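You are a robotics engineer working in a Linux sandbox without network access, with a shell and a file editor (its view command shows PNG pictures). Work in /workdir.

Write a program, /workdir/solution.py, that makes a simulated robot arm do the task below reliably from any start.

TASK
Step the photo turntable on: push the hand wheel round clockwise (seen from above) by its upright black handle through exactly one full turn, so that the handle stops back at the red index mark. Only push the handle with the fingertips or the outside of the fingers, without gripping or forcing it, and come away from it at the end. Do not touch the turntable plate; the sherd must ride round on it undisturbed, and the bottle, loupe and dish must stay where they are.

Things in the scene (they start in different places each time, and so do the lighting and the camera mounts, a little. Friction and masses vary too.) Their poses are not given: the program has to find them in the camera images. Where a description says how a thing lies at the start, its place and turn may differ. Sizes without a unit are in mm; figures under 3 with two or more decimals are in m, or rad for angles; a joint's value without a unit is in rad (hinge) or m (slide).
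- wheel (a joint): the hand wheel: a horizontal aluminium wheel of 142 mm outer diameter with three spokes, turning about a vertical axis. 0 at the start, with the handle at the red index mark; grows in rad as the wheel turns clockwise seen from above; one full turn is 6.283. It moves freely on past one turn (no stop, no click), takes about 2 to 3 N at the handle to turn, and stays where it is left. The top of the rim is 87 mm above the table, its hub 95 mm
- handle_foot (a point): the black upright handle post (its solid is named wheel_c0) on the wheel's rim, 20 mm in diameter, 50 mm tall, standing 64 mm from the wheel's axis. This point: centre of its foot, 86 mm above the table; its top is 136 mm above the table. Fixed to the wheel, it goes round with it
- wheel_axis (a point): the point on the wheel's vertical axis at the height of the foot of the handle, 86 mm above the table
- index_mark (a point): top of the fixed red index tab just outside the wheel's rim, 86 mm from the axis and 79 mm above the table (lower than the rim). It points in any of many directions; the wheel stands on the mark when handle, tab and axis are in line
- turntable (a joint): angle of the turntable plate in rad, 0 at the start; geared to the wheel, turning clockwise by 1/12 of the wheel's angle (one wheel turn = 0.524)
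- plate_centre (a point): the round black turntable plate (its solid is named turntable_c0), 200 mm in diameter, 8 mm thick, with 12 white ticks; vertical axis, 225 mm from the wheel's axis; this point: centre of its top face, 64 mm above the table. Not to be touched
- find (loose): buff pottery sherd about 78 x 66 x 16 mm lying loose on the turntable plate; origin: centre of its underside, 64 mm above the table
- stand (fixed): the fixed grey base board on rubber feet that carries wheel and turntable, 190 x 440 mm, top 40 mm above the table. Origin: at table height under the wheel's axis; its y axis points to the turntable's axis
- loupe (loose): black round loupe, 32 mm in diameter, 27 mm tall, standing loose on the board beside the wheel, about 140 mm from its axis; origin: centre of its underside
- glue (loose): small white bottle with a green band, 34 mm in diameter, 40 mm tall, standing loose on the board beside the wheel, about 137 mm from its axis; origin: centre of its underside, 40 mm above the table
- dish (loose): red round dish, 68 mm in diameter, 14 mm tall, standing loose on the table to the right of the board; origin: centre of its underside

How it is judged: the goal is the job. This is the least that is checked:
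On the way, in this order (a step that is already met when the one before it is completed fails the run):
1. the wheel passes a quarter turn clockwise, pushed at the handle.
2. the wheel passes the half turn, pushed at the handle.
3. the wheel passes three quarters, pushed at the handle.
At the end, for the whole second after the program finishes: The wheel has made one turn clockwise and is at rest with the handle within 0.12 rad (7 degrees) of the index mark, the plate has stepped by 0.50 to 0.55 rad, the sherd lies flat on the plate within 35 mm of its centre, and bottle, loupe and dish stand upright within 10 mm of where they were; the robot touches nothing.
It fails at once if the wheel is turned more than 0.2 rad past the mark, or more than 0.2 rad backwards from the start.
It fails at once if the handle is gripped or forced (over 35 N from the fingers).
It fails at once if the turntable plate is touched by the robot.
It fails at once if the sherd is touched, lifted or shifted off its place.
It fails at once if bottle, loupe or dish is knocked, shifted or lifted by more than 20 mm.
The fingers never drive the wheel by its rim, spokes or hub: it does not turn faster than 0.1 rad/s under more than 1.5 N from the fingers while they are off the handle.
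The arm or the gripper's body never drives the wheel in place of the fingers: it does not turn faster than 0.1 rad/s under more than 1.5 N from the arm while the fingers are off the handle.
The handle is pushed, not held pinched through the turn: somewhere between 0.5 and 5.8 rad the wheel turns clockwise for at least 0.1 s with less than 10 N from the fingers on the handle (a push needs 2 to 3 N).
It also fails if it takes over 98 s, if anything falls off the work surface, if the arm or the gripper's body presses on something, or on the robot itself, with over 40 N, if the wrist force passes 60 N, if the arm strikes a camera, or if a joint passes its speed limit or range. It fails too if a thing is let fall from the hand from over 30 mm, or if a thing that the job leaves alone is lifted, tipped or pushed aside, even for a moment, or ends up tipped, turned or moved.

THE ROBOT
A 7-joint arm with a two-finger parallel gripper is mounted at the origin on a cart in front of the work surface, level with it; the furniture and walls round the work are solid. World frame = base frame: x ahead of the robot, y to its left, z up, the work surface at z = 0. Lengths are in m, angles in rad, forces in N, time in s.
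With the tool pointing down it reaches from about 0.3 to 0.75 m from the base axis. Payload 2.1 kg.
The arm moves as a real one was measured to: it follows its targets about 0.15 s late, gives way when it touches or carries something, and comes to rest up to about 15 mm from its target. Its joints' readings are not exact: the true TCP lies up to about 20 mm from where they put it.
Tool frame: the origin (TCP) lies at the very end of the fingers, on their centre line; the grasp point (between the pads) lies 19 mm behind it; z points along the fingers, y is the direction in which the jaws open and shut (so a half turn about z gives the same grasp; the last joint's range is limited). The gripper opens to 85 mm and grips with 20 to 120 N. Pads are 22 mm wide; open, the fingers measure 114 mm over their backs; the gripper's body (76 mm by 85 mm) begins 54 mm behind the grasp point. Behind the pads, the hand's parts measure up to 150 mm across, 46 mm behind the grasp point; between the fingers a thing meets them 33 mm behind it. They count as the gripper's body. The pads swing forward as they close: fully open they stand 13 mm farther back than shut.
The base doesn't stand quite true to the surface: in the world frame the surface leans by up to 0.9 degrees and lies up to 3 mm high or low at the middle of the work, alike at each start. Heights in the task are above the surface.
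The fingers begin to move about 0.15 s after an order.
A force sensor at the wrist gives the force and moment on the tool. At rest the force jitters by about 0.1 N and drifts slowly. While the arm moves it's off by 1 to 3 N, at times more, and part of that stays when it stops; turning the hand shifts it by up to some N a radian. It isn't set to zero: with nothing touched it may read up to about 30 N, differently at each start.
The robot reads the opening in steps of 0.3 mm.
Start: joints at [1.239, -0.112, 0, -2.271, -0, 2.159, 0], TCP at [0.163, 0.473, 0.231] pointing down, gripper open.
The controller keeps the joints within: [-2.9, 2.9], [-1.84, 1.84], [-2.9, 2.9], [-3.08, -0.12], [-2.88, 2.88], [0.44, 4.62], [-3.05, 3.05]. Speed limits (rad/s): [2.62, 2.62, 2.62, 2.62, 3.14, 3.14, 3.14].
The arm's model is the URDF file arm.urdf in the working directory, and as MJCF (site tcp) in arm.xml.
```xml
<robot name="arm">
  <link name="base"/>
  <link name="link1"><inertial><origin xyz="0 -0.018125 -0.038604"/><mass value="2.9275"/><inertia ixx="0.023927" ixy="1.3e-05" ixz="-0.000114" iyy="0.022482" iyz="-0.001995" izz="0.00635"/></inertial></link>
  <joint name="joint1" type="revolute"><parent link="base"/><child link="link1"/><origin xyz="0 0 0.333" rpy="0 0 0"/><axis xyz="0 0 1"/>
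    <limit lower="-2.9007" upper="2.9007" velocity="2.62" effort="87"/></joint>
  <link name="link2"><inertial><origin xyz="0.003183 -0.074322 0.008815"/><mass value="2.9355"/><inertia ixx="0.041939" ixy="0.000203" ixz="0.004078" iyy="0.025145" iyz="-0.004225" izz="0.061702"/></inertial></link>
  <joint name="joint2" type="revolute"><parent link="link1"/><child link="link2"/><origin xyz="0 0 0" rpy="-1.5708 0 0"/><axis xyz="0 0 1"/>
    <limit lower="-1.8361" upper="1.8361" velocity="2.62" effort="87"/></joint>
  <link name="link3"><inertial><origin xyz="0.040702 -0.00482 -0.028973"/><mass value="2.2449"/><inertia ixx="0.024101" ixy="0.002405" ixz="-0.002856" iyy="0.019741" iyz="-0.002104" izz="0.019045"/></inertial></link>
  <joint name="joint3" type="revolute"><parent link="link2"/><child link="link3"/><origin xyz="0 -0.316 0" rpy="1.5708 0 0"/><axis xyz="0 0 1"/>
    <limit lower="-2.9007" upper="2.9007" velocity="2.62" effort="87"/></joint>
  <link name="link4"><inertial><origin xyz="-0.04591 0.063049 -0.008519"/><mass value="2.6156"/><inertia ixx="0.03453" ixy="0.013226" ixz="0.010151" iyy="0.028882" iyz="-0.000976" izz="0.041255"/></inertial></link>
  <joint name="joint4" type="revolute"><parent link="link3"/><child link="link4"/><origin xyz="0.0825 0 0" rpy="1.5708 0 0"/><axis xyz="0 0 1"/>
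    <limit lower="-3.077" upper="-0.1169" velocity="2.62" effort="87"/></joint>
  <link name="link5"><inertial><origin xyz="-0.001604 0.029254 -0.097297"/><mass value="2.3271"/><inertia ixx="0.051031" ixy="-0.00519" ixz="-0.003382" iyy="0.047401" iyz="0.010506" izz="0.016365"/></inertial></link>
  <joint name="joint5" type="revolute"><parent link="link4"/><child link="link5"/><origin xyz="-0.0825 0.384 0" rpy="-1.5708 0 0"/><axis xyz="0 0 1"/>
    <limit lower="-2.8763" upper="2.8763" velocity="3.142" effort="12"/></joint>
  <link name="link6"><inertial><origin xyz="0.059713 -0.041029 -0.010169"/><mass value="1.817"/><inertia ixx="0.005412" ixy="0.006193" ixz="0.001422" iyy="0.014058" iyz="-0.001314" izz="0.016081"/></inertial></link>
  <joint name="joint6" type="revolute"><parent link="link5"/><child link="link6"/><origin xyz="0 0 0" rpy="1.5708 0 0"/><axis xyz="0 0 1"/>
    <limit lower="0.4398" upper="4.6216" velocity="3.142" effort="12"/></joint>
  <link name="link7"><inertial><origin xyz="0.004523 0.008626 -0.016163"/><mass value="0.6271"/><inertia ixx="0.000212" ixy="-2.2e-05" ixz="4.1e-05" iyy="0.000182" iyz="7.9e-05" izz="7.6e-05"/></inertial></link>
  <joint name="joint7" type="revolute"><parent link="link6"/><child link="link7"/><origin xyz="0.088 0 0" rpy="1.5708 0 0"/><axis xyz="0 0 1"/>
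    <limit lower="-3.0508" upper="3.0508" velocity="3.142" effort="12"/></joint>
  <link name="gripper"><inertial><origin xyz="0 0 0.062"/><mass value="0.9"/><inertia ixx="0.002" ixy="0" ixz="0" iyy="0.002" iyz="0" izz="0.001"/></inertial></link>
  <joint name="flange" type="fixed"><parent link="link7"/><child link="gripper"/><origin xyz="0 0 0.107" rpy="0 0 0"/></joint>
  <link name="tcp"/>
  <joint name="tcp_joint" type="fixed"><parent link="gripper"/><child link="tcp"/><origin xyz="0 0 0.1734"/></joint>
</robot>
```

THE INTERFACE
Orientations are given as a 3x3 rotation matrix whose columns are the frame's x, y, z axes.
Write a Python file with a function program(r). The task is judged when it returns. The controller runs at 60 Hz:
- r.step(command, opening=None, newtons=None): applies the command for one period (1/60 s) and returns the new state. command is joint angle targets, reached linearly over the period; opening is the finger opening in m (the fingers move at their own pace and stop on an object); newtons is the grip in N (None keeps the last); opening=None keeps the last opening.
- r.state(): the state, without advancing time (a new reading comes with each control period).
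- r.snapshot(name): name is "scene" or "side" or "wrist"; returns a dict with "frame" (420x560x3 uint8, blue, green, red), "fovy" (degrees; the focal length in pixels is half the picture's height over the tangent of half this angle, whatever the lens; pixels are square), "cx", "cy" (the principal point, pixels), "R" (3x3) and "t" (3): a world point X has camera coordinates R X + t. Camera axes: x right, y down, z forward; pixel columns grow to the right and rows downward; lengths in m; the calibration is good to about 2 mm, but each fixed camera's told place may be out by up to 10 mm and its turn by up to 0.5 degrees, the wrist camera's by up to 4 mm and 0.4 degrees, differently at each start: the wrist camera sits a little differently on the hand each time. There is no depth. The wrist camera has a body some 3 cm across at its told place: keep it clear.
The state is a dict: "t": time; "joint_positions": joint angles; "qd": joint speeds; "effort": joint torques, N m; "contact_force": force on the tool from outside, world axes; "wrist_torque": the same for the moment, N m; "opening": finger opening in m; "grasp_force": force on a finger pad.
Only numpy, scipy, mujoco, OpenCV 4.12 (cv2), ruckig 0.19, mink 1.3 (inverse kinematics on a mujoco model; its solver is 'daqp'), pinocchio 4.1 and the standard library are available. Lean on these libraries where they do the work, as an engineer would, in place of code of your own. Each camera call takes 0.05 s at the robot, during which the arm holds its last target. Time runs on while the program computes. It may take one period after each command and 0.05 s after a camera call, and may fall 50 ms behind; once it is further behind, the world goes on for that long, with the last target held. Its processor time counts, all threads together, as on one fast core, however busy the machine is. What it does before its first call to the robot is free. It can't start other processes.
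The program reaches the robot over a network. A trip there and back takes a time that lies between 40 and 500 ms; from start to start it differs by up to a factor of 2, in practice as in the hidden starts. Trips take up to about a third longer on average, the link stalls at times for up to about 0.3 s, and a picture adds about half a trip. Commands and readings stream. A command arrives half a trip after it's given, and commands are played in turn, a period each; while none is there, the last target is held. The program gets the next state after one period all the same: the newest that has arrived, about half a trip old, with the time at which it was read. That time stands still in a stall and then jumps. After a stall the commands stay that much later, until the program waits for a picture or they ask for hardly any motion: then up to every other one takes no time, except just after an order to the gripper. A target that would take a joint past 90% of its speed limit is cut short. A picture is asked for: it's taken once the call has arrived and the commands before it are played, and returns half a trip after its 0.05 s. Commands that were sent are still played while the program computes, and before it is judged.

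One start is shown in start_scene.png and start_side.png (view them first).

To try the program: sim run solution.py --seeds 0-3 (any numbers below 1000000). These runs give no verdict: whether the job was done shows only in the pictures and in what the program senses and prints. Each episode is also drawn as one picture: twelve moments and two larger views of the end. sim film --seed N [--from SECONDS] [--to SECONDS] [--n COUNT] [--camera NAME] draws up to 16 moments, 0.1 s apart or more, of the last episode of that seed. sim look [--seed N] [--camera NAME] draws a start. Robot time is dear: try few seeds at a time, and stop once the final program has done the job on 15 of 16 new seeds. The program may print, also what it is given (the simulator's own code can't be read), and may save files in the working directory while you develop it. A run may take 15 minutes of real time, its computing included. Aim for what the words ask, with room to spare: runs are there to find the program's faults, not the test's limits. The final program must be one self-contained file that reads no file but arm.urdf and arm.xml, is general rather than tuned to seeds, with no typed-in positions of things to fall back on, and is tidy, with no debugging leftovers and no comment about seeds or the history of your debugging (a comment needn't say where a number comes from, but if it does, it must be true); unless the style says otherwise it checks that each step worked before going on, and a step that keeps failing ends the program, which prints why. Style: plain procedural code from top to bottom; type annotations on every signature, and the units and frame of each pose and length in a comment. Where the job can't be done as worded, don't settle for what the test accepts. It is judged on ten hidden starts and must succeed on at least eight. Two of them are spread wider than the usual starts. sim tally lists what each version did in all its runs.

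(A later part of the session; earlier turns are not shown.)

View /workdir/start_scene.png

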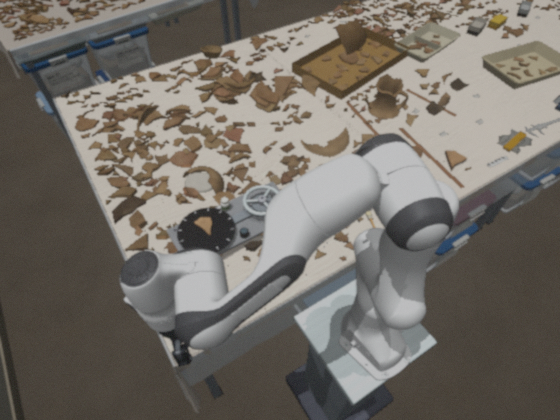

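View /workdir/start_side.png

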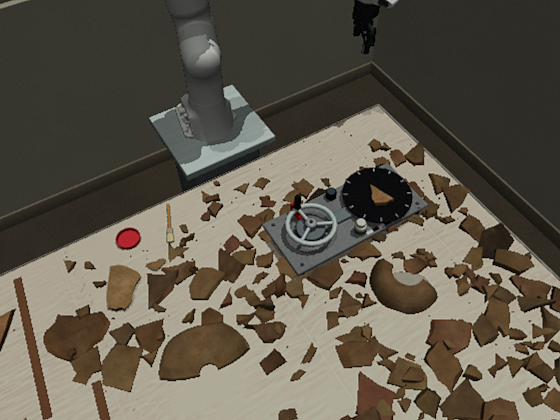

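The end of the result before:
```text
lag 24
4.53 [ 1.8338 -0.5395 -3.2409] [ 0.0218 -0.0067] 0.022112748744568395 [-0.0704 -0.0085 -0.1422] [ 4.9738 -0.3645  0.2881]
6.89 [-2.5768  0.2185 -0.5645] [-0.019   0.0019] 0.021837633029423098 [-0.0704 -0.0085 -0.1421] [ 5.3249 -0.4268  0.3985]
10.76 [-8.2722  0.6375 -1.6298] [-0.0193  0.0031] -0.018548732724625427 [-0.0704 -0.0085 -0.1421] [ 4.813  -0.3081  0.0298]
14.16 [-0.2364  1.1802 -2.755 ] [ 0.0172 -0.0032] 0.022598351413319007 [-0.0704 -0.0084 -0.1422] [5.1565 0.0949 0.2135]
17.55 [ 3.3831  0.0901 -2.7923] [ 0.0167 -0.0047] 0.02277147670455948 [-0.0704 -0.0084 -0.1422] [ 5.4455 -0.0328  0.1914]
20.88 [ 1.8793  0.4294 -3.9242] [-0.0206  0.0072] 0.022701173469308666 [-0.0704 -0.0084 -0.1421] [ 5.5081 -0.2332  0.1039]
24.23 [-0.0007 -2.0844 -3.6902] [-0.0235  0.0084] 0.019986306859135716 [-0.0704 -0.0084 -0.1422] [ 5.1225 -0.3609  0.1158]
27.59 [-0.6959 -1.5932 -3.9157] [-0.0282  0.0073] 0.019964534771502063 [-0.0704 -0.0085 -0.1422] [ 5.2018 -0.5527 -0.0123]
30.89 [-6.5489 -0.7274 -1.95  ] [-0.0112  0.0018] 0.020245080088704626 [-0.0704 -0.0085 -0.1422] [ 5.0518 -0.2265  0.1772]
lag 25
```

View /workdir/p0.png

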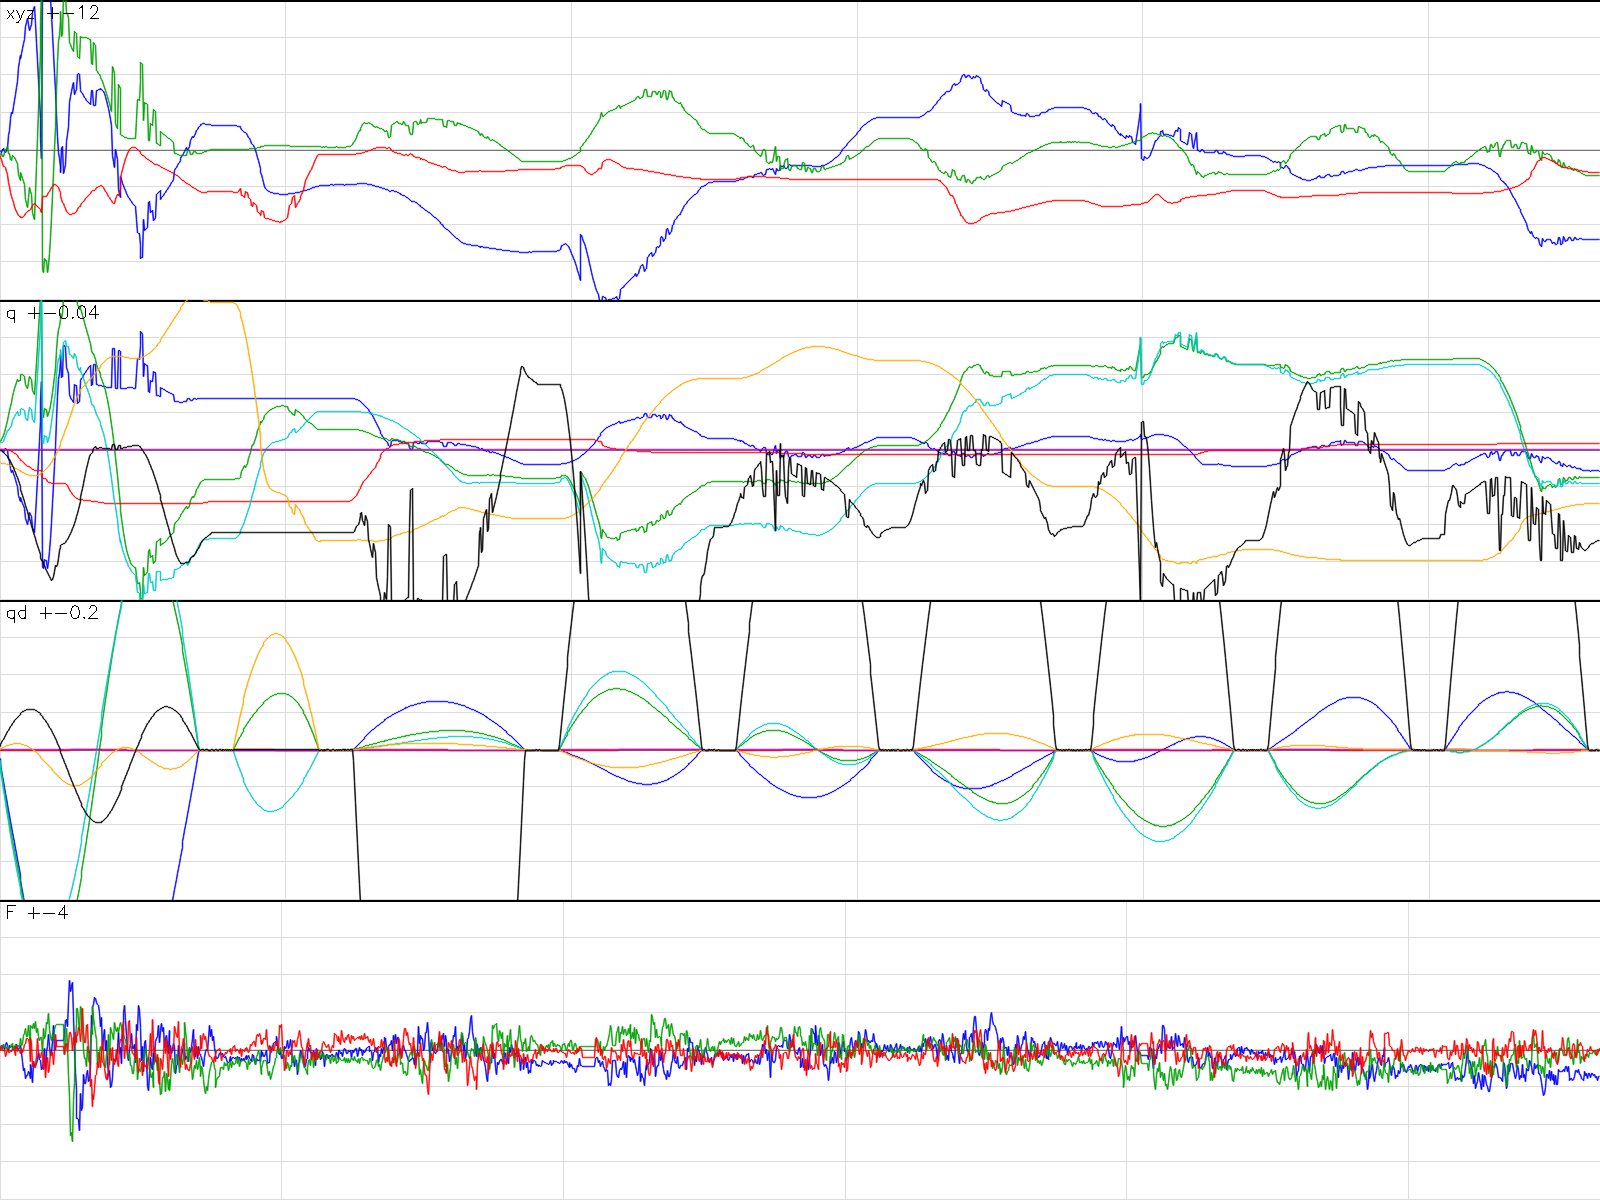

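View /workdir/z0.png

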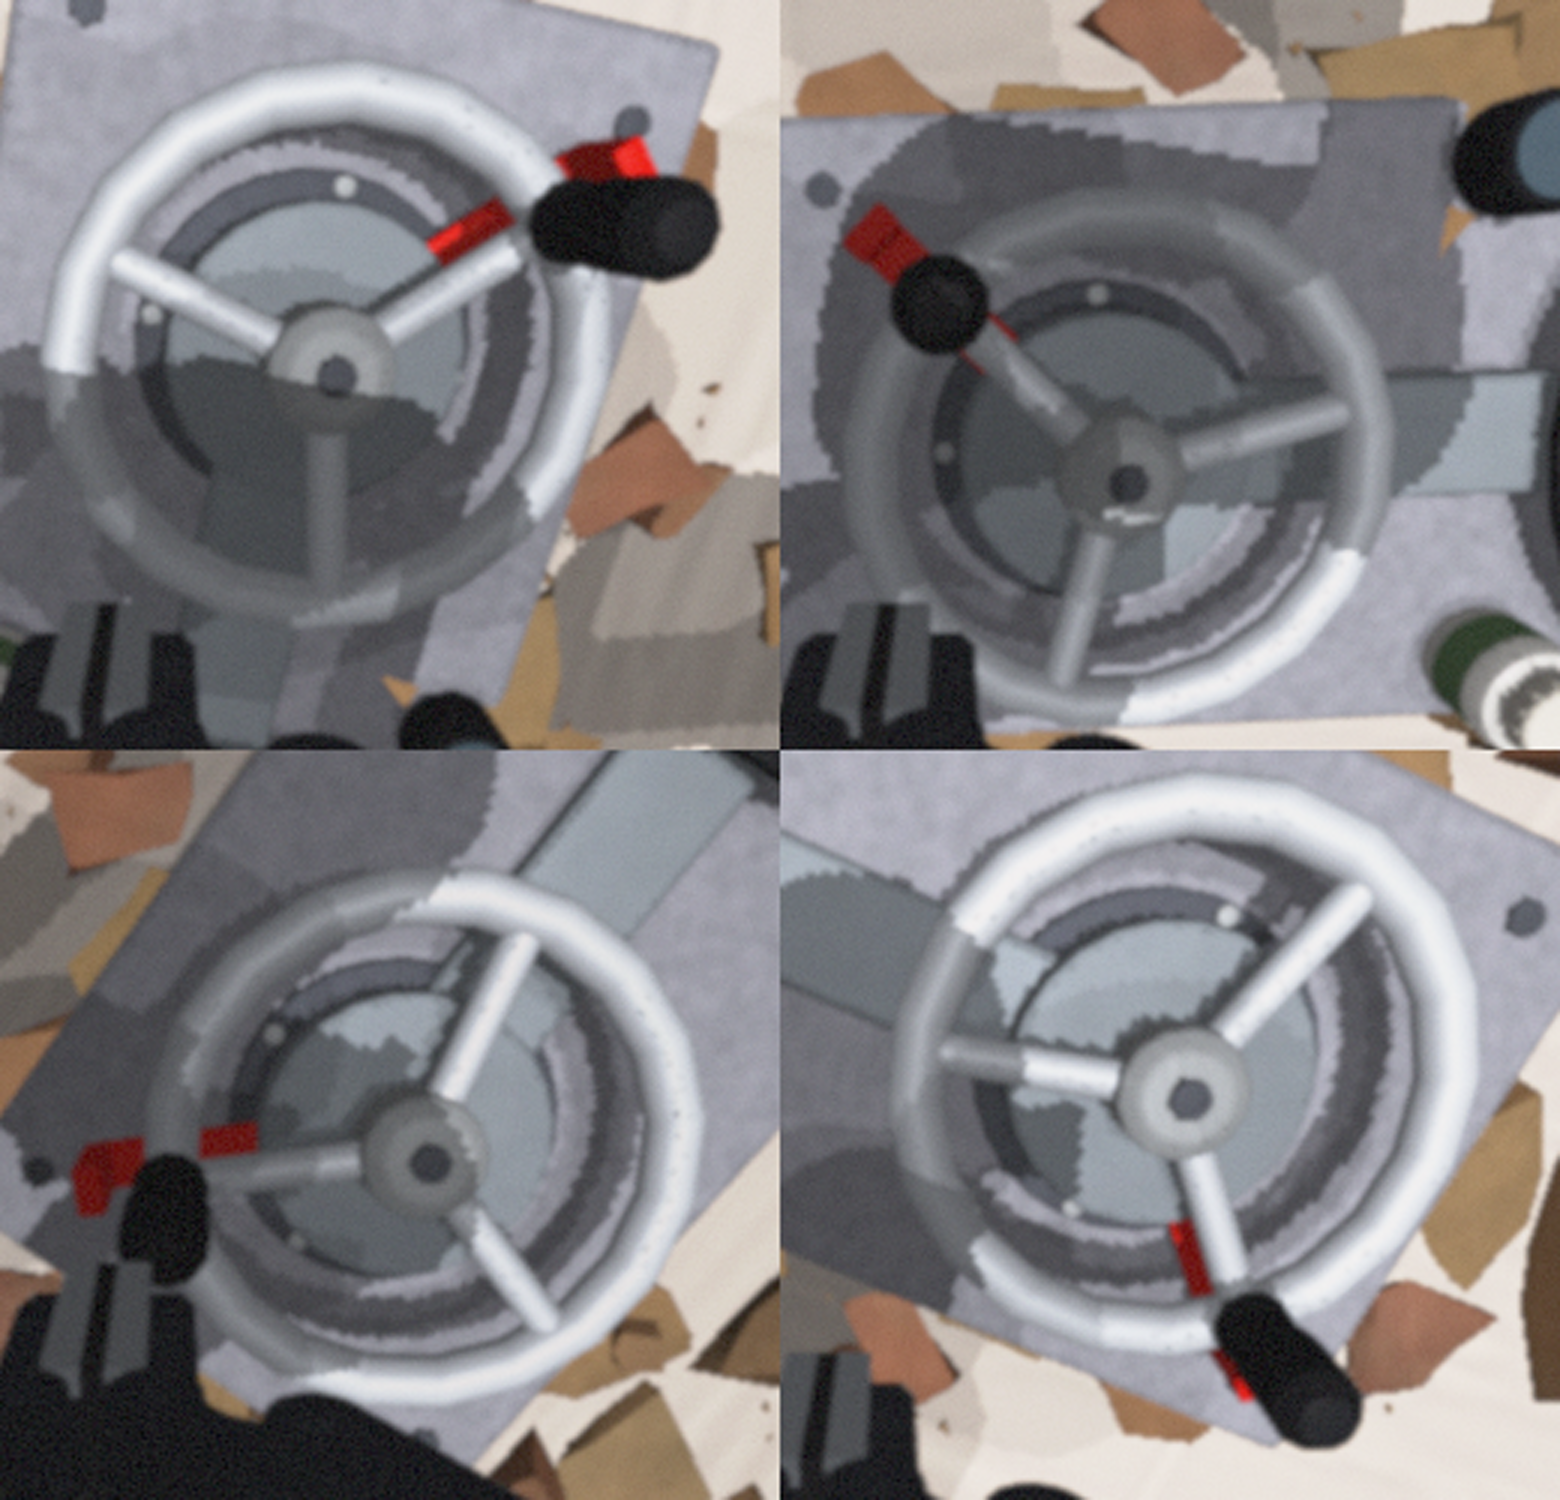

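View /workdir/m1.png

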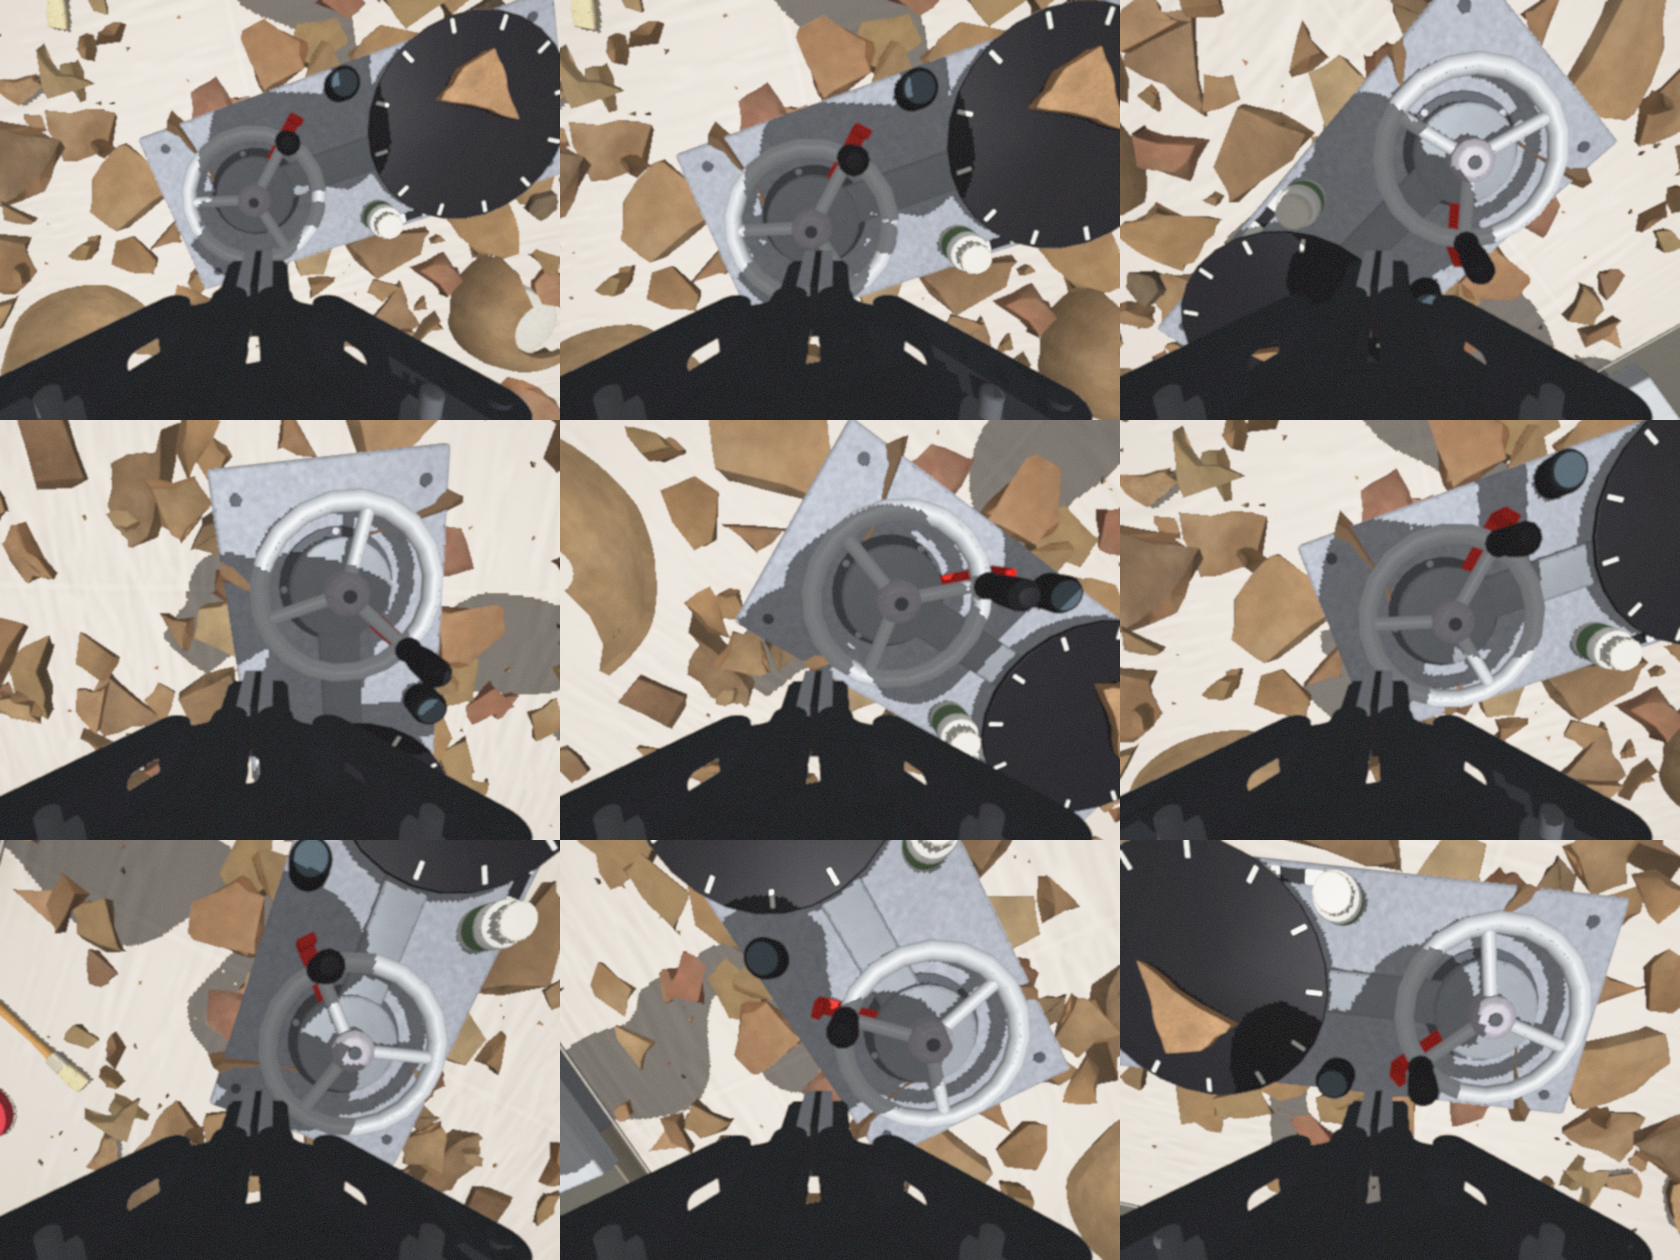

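```bash
cd /workdir; cat > solution.py <<'E'
"""Push the hand wheel one turn clockwise with the shut fingertips.

The side camera finds the wheel roughly; from then on the wrist camera measures
the wheel's axis and angle at every stop. The hand turns with the wheel, so the
flat edge of the two pads stays square behind the handle. The last joint cannot
make a whole turn, so the hand lifts off and unwinds between strokes.

Units are m, rad, s and N. "World" is the base frame as the joint readings give
it. Angles about the vertical count anticlockwise from world x, so the handle's
angle falls as the wheel is pushed. A pose is [x, y, z, yaw]: the TCP in the
world (m) and the direction of tool x (rad), with the tool pointing down.
"""
from collections import deque
from dataclasses import dataclass, field
from typing import Any, Callable

import cv2
import mink
import mujoco
import numpy as np
import ruckig
from scipy.optimize import minimize

PERIOD = 1 / 60  # s

# The wheel: radii from its axis and heights above the table, m.
RIM_RADIUS = 0.064  # centre line of the rim; the handle stands on it
RIM_HALF_WIDTH = 0.007
RIM_Z = 0.080  # centre line of the rim
SPOKE_Z = 0.082
SPOKE_HALF_WIDTH = 0.005
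HUB_Z = 0.096  # the dark screw on top of the hub
HANDLE_RADIUS = 0.010
HANDLE_FOOT_Z = 0.086
HANDLE_TOP_Z = 0.136

# The hand and its path.
PAD_HALF_WIDTH = 0.011  # m along tool x; the pushing face is at tool x = -PAD_HALF_WIDTH
PUSH_Z = 0.112  # m, TCP above the table while pushing
HOVER_Z = 0.175  # m, TCP above the table while clear of the handle
SURVEY_Z = 0.215  # m, TCP above the table for the first wrist picture
WRIST_LIMIT = 2.93  # rad, largest angle asked of the last joint
STAND_OFF = 0.25  # rad round the wheel between the pads and the handle when going down or up
SEGMENT = 0.8  # rad pushed between two pictures
CREEP_ZONE = 0.2  # rad before the mark where the push changes to small steps
ON_MARK = 0.025  # rad short of the mark at which pushing stops
ACCEPTED = 0.07  # rad from the mark accepted in the final check
SLIPPED = 0.3  # rad between the handle and where the pads should have put it
FORCE_LIMIT = 14.0  # N of change at the wrist that stops a move near the wheel
TRIM_GAIN = 0.9  # 1/s
TRIM_LIMIT = 0.02  # m along each world axis
MAX_STROKES = 5
LAST_STROKE_START = 80.0  # s

MODEL = mujoco.MjModel.from_xml_path("arm.xml")
IK_STATE = mink.Configuration(MODEL)
IK_TCP = mink.FrameTask("tcp", "site", position_cost=1.0, orientation_cost=1.0)
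IK_ELBOW = mink.PostureTask(MODEL, cost=[0, 0, 0.3, 0, 0, 0, 0])
IK_ELBOW.set_target(np.zeros(7))


class Failure(Exception):
    """A step did not work and cannot be tried again."""


@dataclass
class Arm:
    """What the program remembers of the arm between moves."""

    robot: Any
    joints: np.ndarray  # last joint targets, rad
    pose: np.ndarray  # pose last asked for, world
    trim: np.ndarray = field(default_factory=lambda: np.zeros(3))  # m, world, added to the targets
    recent: deque = field(default_factory=lambda: deque(maxlen=50))  # latest poses asked for, world


@dataclass
class Wheel:
    """The wheel as one wrist picture shows it."""

    base: np.ndarray  # m, world: the point of the axis at table height
    angle: float  # rad, world: direction of the handle, not wrapped


# ---------------------------------------------------------------- geometry

def heading(angle: Any) -> np.ndarray:
    """Level unit vectors in the world for one angle or an array of angles (rad)."""
    return np.stack([np.cos(angle), np.sin(angle), np.zeros_like(angle)], axis=-1)


def up(height: float) -> np.ndarray:
    """Vertical world vector of the given length (m)."""
    return np.array([0.0, 0.0, height])


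def tool_frame(joints: np.ndarray) -> tuple[np.ndarray, np.ndarray]:
    """TCP position (m) and tool rotation matrix in the world."""
    IK_STATE.update(np.asarray(joints, dtype=float))
    frame = IK_STATE.get_transform_frame_to_world("tcp", "site")
    return frame.translation(), frame.rotation().as_matrix()


def solve_joints(position: np.ndarray, yaw: float, near: np.ndarray) -> np.ndarray:
    """Joints close to `near` for the TCP at `position` (m, world), pointing down at `yaw` (rad)."""
    rotation = np.column_stack([heading(yaw), heading(yaw - np.pi / 2), up(-1.0)])
    IK_TCP.set_target(mink.SE3.from_rotation_and_translation(mink.SO3.from_matrix(rotation), position))
    IK_STATE.update(near)
    for _ in range(2):
        IK_STATE.integrate_inplace(mink.solve_ik(IK_STATE, [IK_TCP, IK_ELBOW], 1.0, "daqp", 1e-6), 1.0)
    return IK_STATE.q.copy()


def wrist_angle(base: np.ndarray, angle: float) -> float:
    """Last joint's angle (rad, not wrapped) that squares the pads to a handle at `angle`."""
    handle = base + RIM_RADIUS * heading(angle)  # m, world
    return float(np.arctan2(handle[1], handle[0]) - angle - np.pi / 2)


def push_pose(base: np.ndarray, angle: float, height: float, unwound: float) -> np.ndarray:
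    """World pose with the pads just behind a handle at `angle` (rad), `height` m above the table.

    `unwound` is the whole turns (rad) taken off the last joint for this stroke.
    """
    square = wrist_angle(base, angle) - unwound
    yaw = angle + np.pi / 2 + unwound + square - np.clip(square, -WRIST_LIMIT, WRIST_LIMIT)
    position = base + RIM_RADIUS * heading(angle) + (HANDLE_RADIUS + PAD_HALF_WIDTH) * heading(yaw) + up(height)
    return np.append(position, yaw)


# ------------------------------------------------------------------ vision

def project(shot: dict, points: np.ndarray) -> np.ndarray:
    """Pixel column and row of world points (m)."""
    focal = shot["frame"].shape[0] / 2 / np.tan(np.radians(shot["fovy"]) / 2)
    seen = points @ np.transpose(shot["R"]) + shot["t"]
    return focal * seen[..., :2] / np.maximum(seen[..., 2:], 1e-3) + [shot["cx"], shot["cy"]]


def log_brightness(frame: np.ndarray) -> np.ndarray:
    """Log of the darkest colour channel: greys stand out, and contrast is alike in light and shadow."""
    return cv2.GaussianBlur(np.log(frame.min(axis=2).astype(np.float32) + 10), (0, 0), 0.7)


def sample(shot: dict, image: np.ndarray, points: np.ndarray) -> np.ndarray:
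    """Values of `image` where world points (m) appear; NaN outside the picture."""
    pixels = project(shot, points).astype(np.float32).reshape(-1, points.shape[-2], 2)
    values = cv2.remap(image, pixels, None, cv2.INTER_LINEAR, borderValue=np.nan)
    return values.reshape(points.shape[:-1])


def evidence(contrast: np.ndarray, scale: float) -> np.ndarray:
    """Mean over the last axis of contrasts limited to -1..1; hidden points count as 0."""
    return np.nan_to_num(np.tanh(contrast / scale)).mean(axis=-1)


def find_wheel_roughly(shot: dict) -> tuple[np.ndarray, float]:
    """Axis at table height (m, world) and score of the best bright ring within the arm's reach."""
    cell = 0.002  # m
    x, y = np.meshgrid(np.arange(0.15, 0.9, cell), np.arange(-0.6, 0.6, cell), indexing="ij")
    table = np.dstack([x, y, np.zeros_like(x)])  # m, world
    plan = sample(shot, log_brightness(shot["frame"]), table + up(RIM_Z))
    directions = heading(np.linspace(0, 2 * np.pi, 36, endpoint=False))[:, :2]
    score = np.zeros_like(plan)
    for direction in directions:
        inner, rim, outer = (
            np.roll(plan, -np.rint(radius * direction / cell).astype(int), axis=(0, 1))
            for radius in RIM_RADIUS + 2 * RIM_HALF_WIDTH * np.array([-1, 0, 1]))
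        score += np.nan_to_num(np.clip((rim - np.maximum(inner, outer)) / 0.15, -1, 1)) / len(directions)
    best = np.unravel_index(score.argmax(), score.shape)
    return table[best], float(score[best])


def rim_score(shot: dict, image: np.ndarray, bases: np.ndarray) -> np.ndarray:
    """How well the bright rim and dark hub screw match for each axis in `bases` (m, world)."""
    ring = heading(np.linspace(0, 2 * np.pi, 60, endpoint=False))
    inner, rim, outer = (
        sample(shot, image, bases[:, None] + radius * ring + up(RIM_Z))
        for radius in RIM_RADIUS + RIM_HALF_WIDTH * np.array([-1, 0, 1]))
    screw, hub = (sample(shot, image, bases[:, None] + radius * ring[::5] + up(HUB_Z)) for radius in (0.0025, 0.0065))
    return 0.4 * (evidence(rim - inner, 0.2) + evidence(rim - outer, 0.2)) + 0.2 * evidence(hub - screw, 0.3)


def spoke_score(shot: dict, image: np.ndarray, base: np.ndarray, angles: np.ndarray) -> np.ndarray:
    """How well three bright spokes match for each handle angle (rad) about `base` (m, world)."""
    spokes = np.repeat(angles[:, None] + np.arange(3) * 2 * np.pi / 3, 12, axis=1)
    radii = np.tile(np.linspace(0.024, 0.054, 12), 3)[:, None]  # m
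    line = base + radii * heading(spokes) + up(SPOKE_Z)  # m, world
    left, spoke, right = (
        sample(shot, image, line + side * SPOKE_HALF_WIDTH * heading(spokes + np.pi / 2)) for side in (-1, 0, 1))
    return (evidence(spoke - left, 0.3) + evidence(spoke - right, 0.3)) / 2


def handle_score(shot: dict, image: np.ndarray, base: np.ndarray, angles: np.ndarray) -> np.ndarray:
    """How much darker than the rim the handle's place is, for each angle (rad) about `base` (m, world)."""
    rim = sample(shot, image, base + RIM_RADIUS * heading(np.linspace(0, 2 * np.pi, 60)) + up(RIM_Z))
    post = np.linspace(up(HANDLE_FOOT_Z), up(HANDLE_TOP_Z), 8)  # m, world, from the table under the handle
    handle = sample(shot, image, base + RIM_RADIUS * heading(angles)[:, None] + post)
    return evidence(np.nanpercentile(rim, 30) - handle, 1.0)


def find_pads(shot: dict, joints: np.ndarray) -> tuple[np.ndarray, float]:
    """Shift (m, world) from where the shut pads are to where the camera's calibration shows them.

    Found along tool y, from the dark seam between the pads; returned with its score.
    """
    tcp, rotation = tool_frame(joints)
    shifts = np.linspace(-0.008, 0.008, 65)[:, None] * rotation[:, 1]
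    seam = np.linspace([-PAD_HALF_WIDTH, 0, -0.008], [-PAD_HALF_WIDTH, 0, -0.028], 12)  # m, tool frame
    points = tcp + seam @ rotation.T + shifts[:, None]  # m, world
    image = log_brightness(shot["frame"])
    left, middle, right = (sample(shot, image, points + side * 0.003 * rotation[:, 1]) for side in (-1, 0, 1))
    score = evidence(np.minimum(left, right) - middle, 1.0)
    return shifts[score.argmax()], float(score.max())


def hide_hand(shot: dict, image: np.ndarray, tip: np.ndarray) -> None:
    """Blank out the shut hand in a wrist picture; `tip` is the end of the pushing face (m, world)."""
    column, row = np.rint(project(shot, tip)).astype(int)
    image[row - 6:, column - 36:column + 36] = np.nan
    image[row + 36:] = np.nan


def fit_wheel(shot: dict, joints: np.ndarray, guess: np.ndarray, reach: float,
              expected: float | None) -> Wheel | None:
    """The wheel in a wrist picture, or None if it is not seen clearly.

    The axis is sought within `reach` (m) of `guess` (m, world). The handle is
    taken on the spoke nearest `expected` (rad), or on the one with the black post.
    """
    shift, pad_score = find_pads(shot, joints)
    tcp, rotation = tool_frame(joints)
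    image = log_brightness(shot["frame"])
    hide_hand(shot, image, tcp - PAD_HALF_WIDTH * rotation[:, 0] + shift)

    # Candidates are spread level, and along the line of sight for the height.
    sight = guess + up(RIM_Z) + np.transpose(shot["R"]) @ shot["t"]
    axes = np.array([[1, 0, 0], [0, 1, 0], 3 * sight / abs(sight[2])])
    level, depth = np.arange(-reach, reach + 1e-6, 0.003), np.arange(-reach / 4, reach / 4 + 1e-6, 0.003)
    grid = guess + shift + np.stack(np.meshgrid(level, level, depth), axis=-1).reshape(-1, 3) @ axes
    start = grid[rim_score(shot, image, grid).argmax()]
    fit = minimize(lambda base: -rim_score(shot, image, base[None])[0], start, method="Nelder-Mead",
                   options={"initial_simplex": start + np.vstack([np.zeros(3), 0.002 * axes]),
                            "xatol": 1e-4, "fatol": 1e-3, "maxfev": 120})

    angles = (expected or 0.0) + np.linspace(-np.pi / 3, np.pi / 3, 420)
    spokes = spoke_score(shot, image, fit.x, angles)
    angle = angles[spokes.argmax()]
    if expected is None:
        candidates = angle + np.array([-1, 0, 1]) * 2 * np.pi / 3
        posts = handle_score(shot, image, fit.x, candidates)
        if posts.max() - np.median(posts) < 0.3:
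            return None
        angle = candidates[posts.argmax()]
    DBG.append((pad_score, shift @ rotation[:, 1] * 1000, -fit.fun, spokes.max(), handle_score(shot, image, fit.x, angle + np.arange(3) * 2 * np.pi / 3)))
    if pad_score < 0.2 or -fit.fun < 0.25 or spokes.max() < 0.15:
        return None
    return Wheel(fit.x - shift, float(angle))
DBG=[]
E
cat > v2.py <<'E'
import solution as S,numpy as np,cv2,pickle,glob,time
np.set_printoptions(precision=3,suppress=True,linewidth=170)
def draw(sh,w,j):
    shift,_=S.find_pads(sh,j);b=w.base+shift
    K=3;im=cv2.resize(sh['frame'],None,fx=K,fy=K,interpolation=cv2.INTER_CUBIC);im=(255*(im/255.)**.7).astype(np.uint8)
    def pts(P,c):
        for p in S.project(sh,np.array(P).reshape(-1,3)): cv2.circle(im,tuple(np.rint((p+.5)*K-.5).astype(int).tolist()),2,c,-1)
    ring=S.heading(np.linspace(0,2*np.pi,40))
    for r in(.057,.071):pts(b+r*ring+S.up(.08),(0,255,0))
    pts(b+S.up(S.HUB_Z),(0,0,255))
    for k in range(3):pts(b+np.linspace(.02,.056,6)[:,None]*S.heading(w.angle+k*2.0944)+S.up(S.SPOKE_Z),(255,0,0))
    for z in(.086,.136):pts(b+.064*S.heading(w.angle)+.01*ring[::2]+S.up(z),(0,255,255))
    p,R=S.tool_frame(j);pts([p+shift+R@[-.011,y,z] for y in(-.0075,0,.0075) for z in(0,-.01,-.02)],(255,0,255))
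    return cv2.resize(im[120:1020,540:1560],(680,600),interpolation=cv2.INTER_AREA)
if __name__=='__main__':
 for k,f in enumerate(sorted(glob.glob('data/e1*'))):
  o=pickle.load(open(f,'rb'));g,sc=S.find_wheel_roughly(o['side']);print(g,sc);ims=[]
  for sh,st,cur in o['shots']:
    t=time.time();w=S.fit_wheel(sh,st['joint_positions'],g,.036,None);t=time.time()-t
    if w: print(w.base*1000,round(w.angle,3),np.hstack(S.DBG[-1]),round(t,2));ims.append(draw(sh,w,st['joint_positions']))
    else: print('none',S.DBG[-1:]);ims.append(np.zeros((600,680,3),np.uint8))
  cv2.imwrite(f'm{k}.png',np.vstack([np.hstack(ims[i:i+3]) for i in (0,3,6)]))
E
python v2.py
```

View /workdir/m0.png

```text
[ 0.502 -0.034  0.   ] 0.884701132774353
[517.953 -47.927  12.772] -2.397 [ 0.757  1.     0.604  0.611  0.729  0.    -0.265] 0.13
[515.81  -46.544  10.388] -2.412 [ 0.747  1.25   0.4    0.365  0.773  0.    -0.258] 0.09
[519.006 -45.268  10.178] -2.392 [ 0.754  1.     0.827  0.876  0.883 -0.253  0.427] 0.09
[518.345 -46.373  10.567] -2.382 [ 0.767  1.     0.707  0.798  0.829 -0.474  0.126] 0.1
[516.334 -47.118  12.38 ] -2.392 [0.753 1.    0.67  0.637 0.767 0.132 0.167] 0.1
[516.362 -47.419   9.851] -2.382 [ 0.761  1.25   0.651  0.788  0.827  0.    -0.144] 0.12
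[517.002 -46.01   10.797] -2.387 [ 0.772  1.     0.633  0.817  0.465 -0.057 -0.208] 0.09
none [(0.7721273899078369, np.float64(1.0000000000000016), np.float64(0.6332747936248779), np.float32(0.8171178), array([ 0.465, -0.057, -0.208], dtype=float32))]
[518.891 -43.541  14.279] -2.392 [0.76  1.    0.835 0.899 0.938 0.117 0.215] 0.09
[ 0.562 -0.134  0.   ] 0.8364326357841492
[ 570.293 -151.561   13.081] 2.432 [ 0.743 -0.25   0.505  0.491  0.786 -0.442  0.   ] 0.09
[ 569.338 -150.053   11.308] 2.442 [ 0.744 -0.25   0.443  0.365  0.781 -0.471  0.   ] 0.1
[ 571.08  -148.729   12.059] 2.447 [ 0.75  -0.25   0.749  0.525  0.848 -0.281 -0.002] 0.1
[ 569.866 -148.866    9.121] 2.432 [ 0.749 -0.25   0.668  0.672  0.847 -0.437  0.081] 0.1
[ 569.321 -149.85    10.435] 2.472 [ 0.748 -0.25   0.539  0.469  0.765 -0.035 -0.265] 0.09
[ 568.574 -150.744   10.567] 2.462 [ 0.744 -0.25   0.411  0.585  0.838  0.081 -0.104] 0.09
[ 568.561 -148.758   11.99 ] 2.457 [ 0.749 -0.25   0.578  0.65   0.782  0.008 -0.511] 0.09
[ 569.285 -146.766   16.592] 2.432 [ 0.749 -0.25   0.662  0.639  0.945  0.     0.18 ] 0.09
[ 570.999 -146.882   15.717] 2.447 [ 0.746 -0.25   0.73   0.609  0.841  0.013 -0.439] 0.09
```

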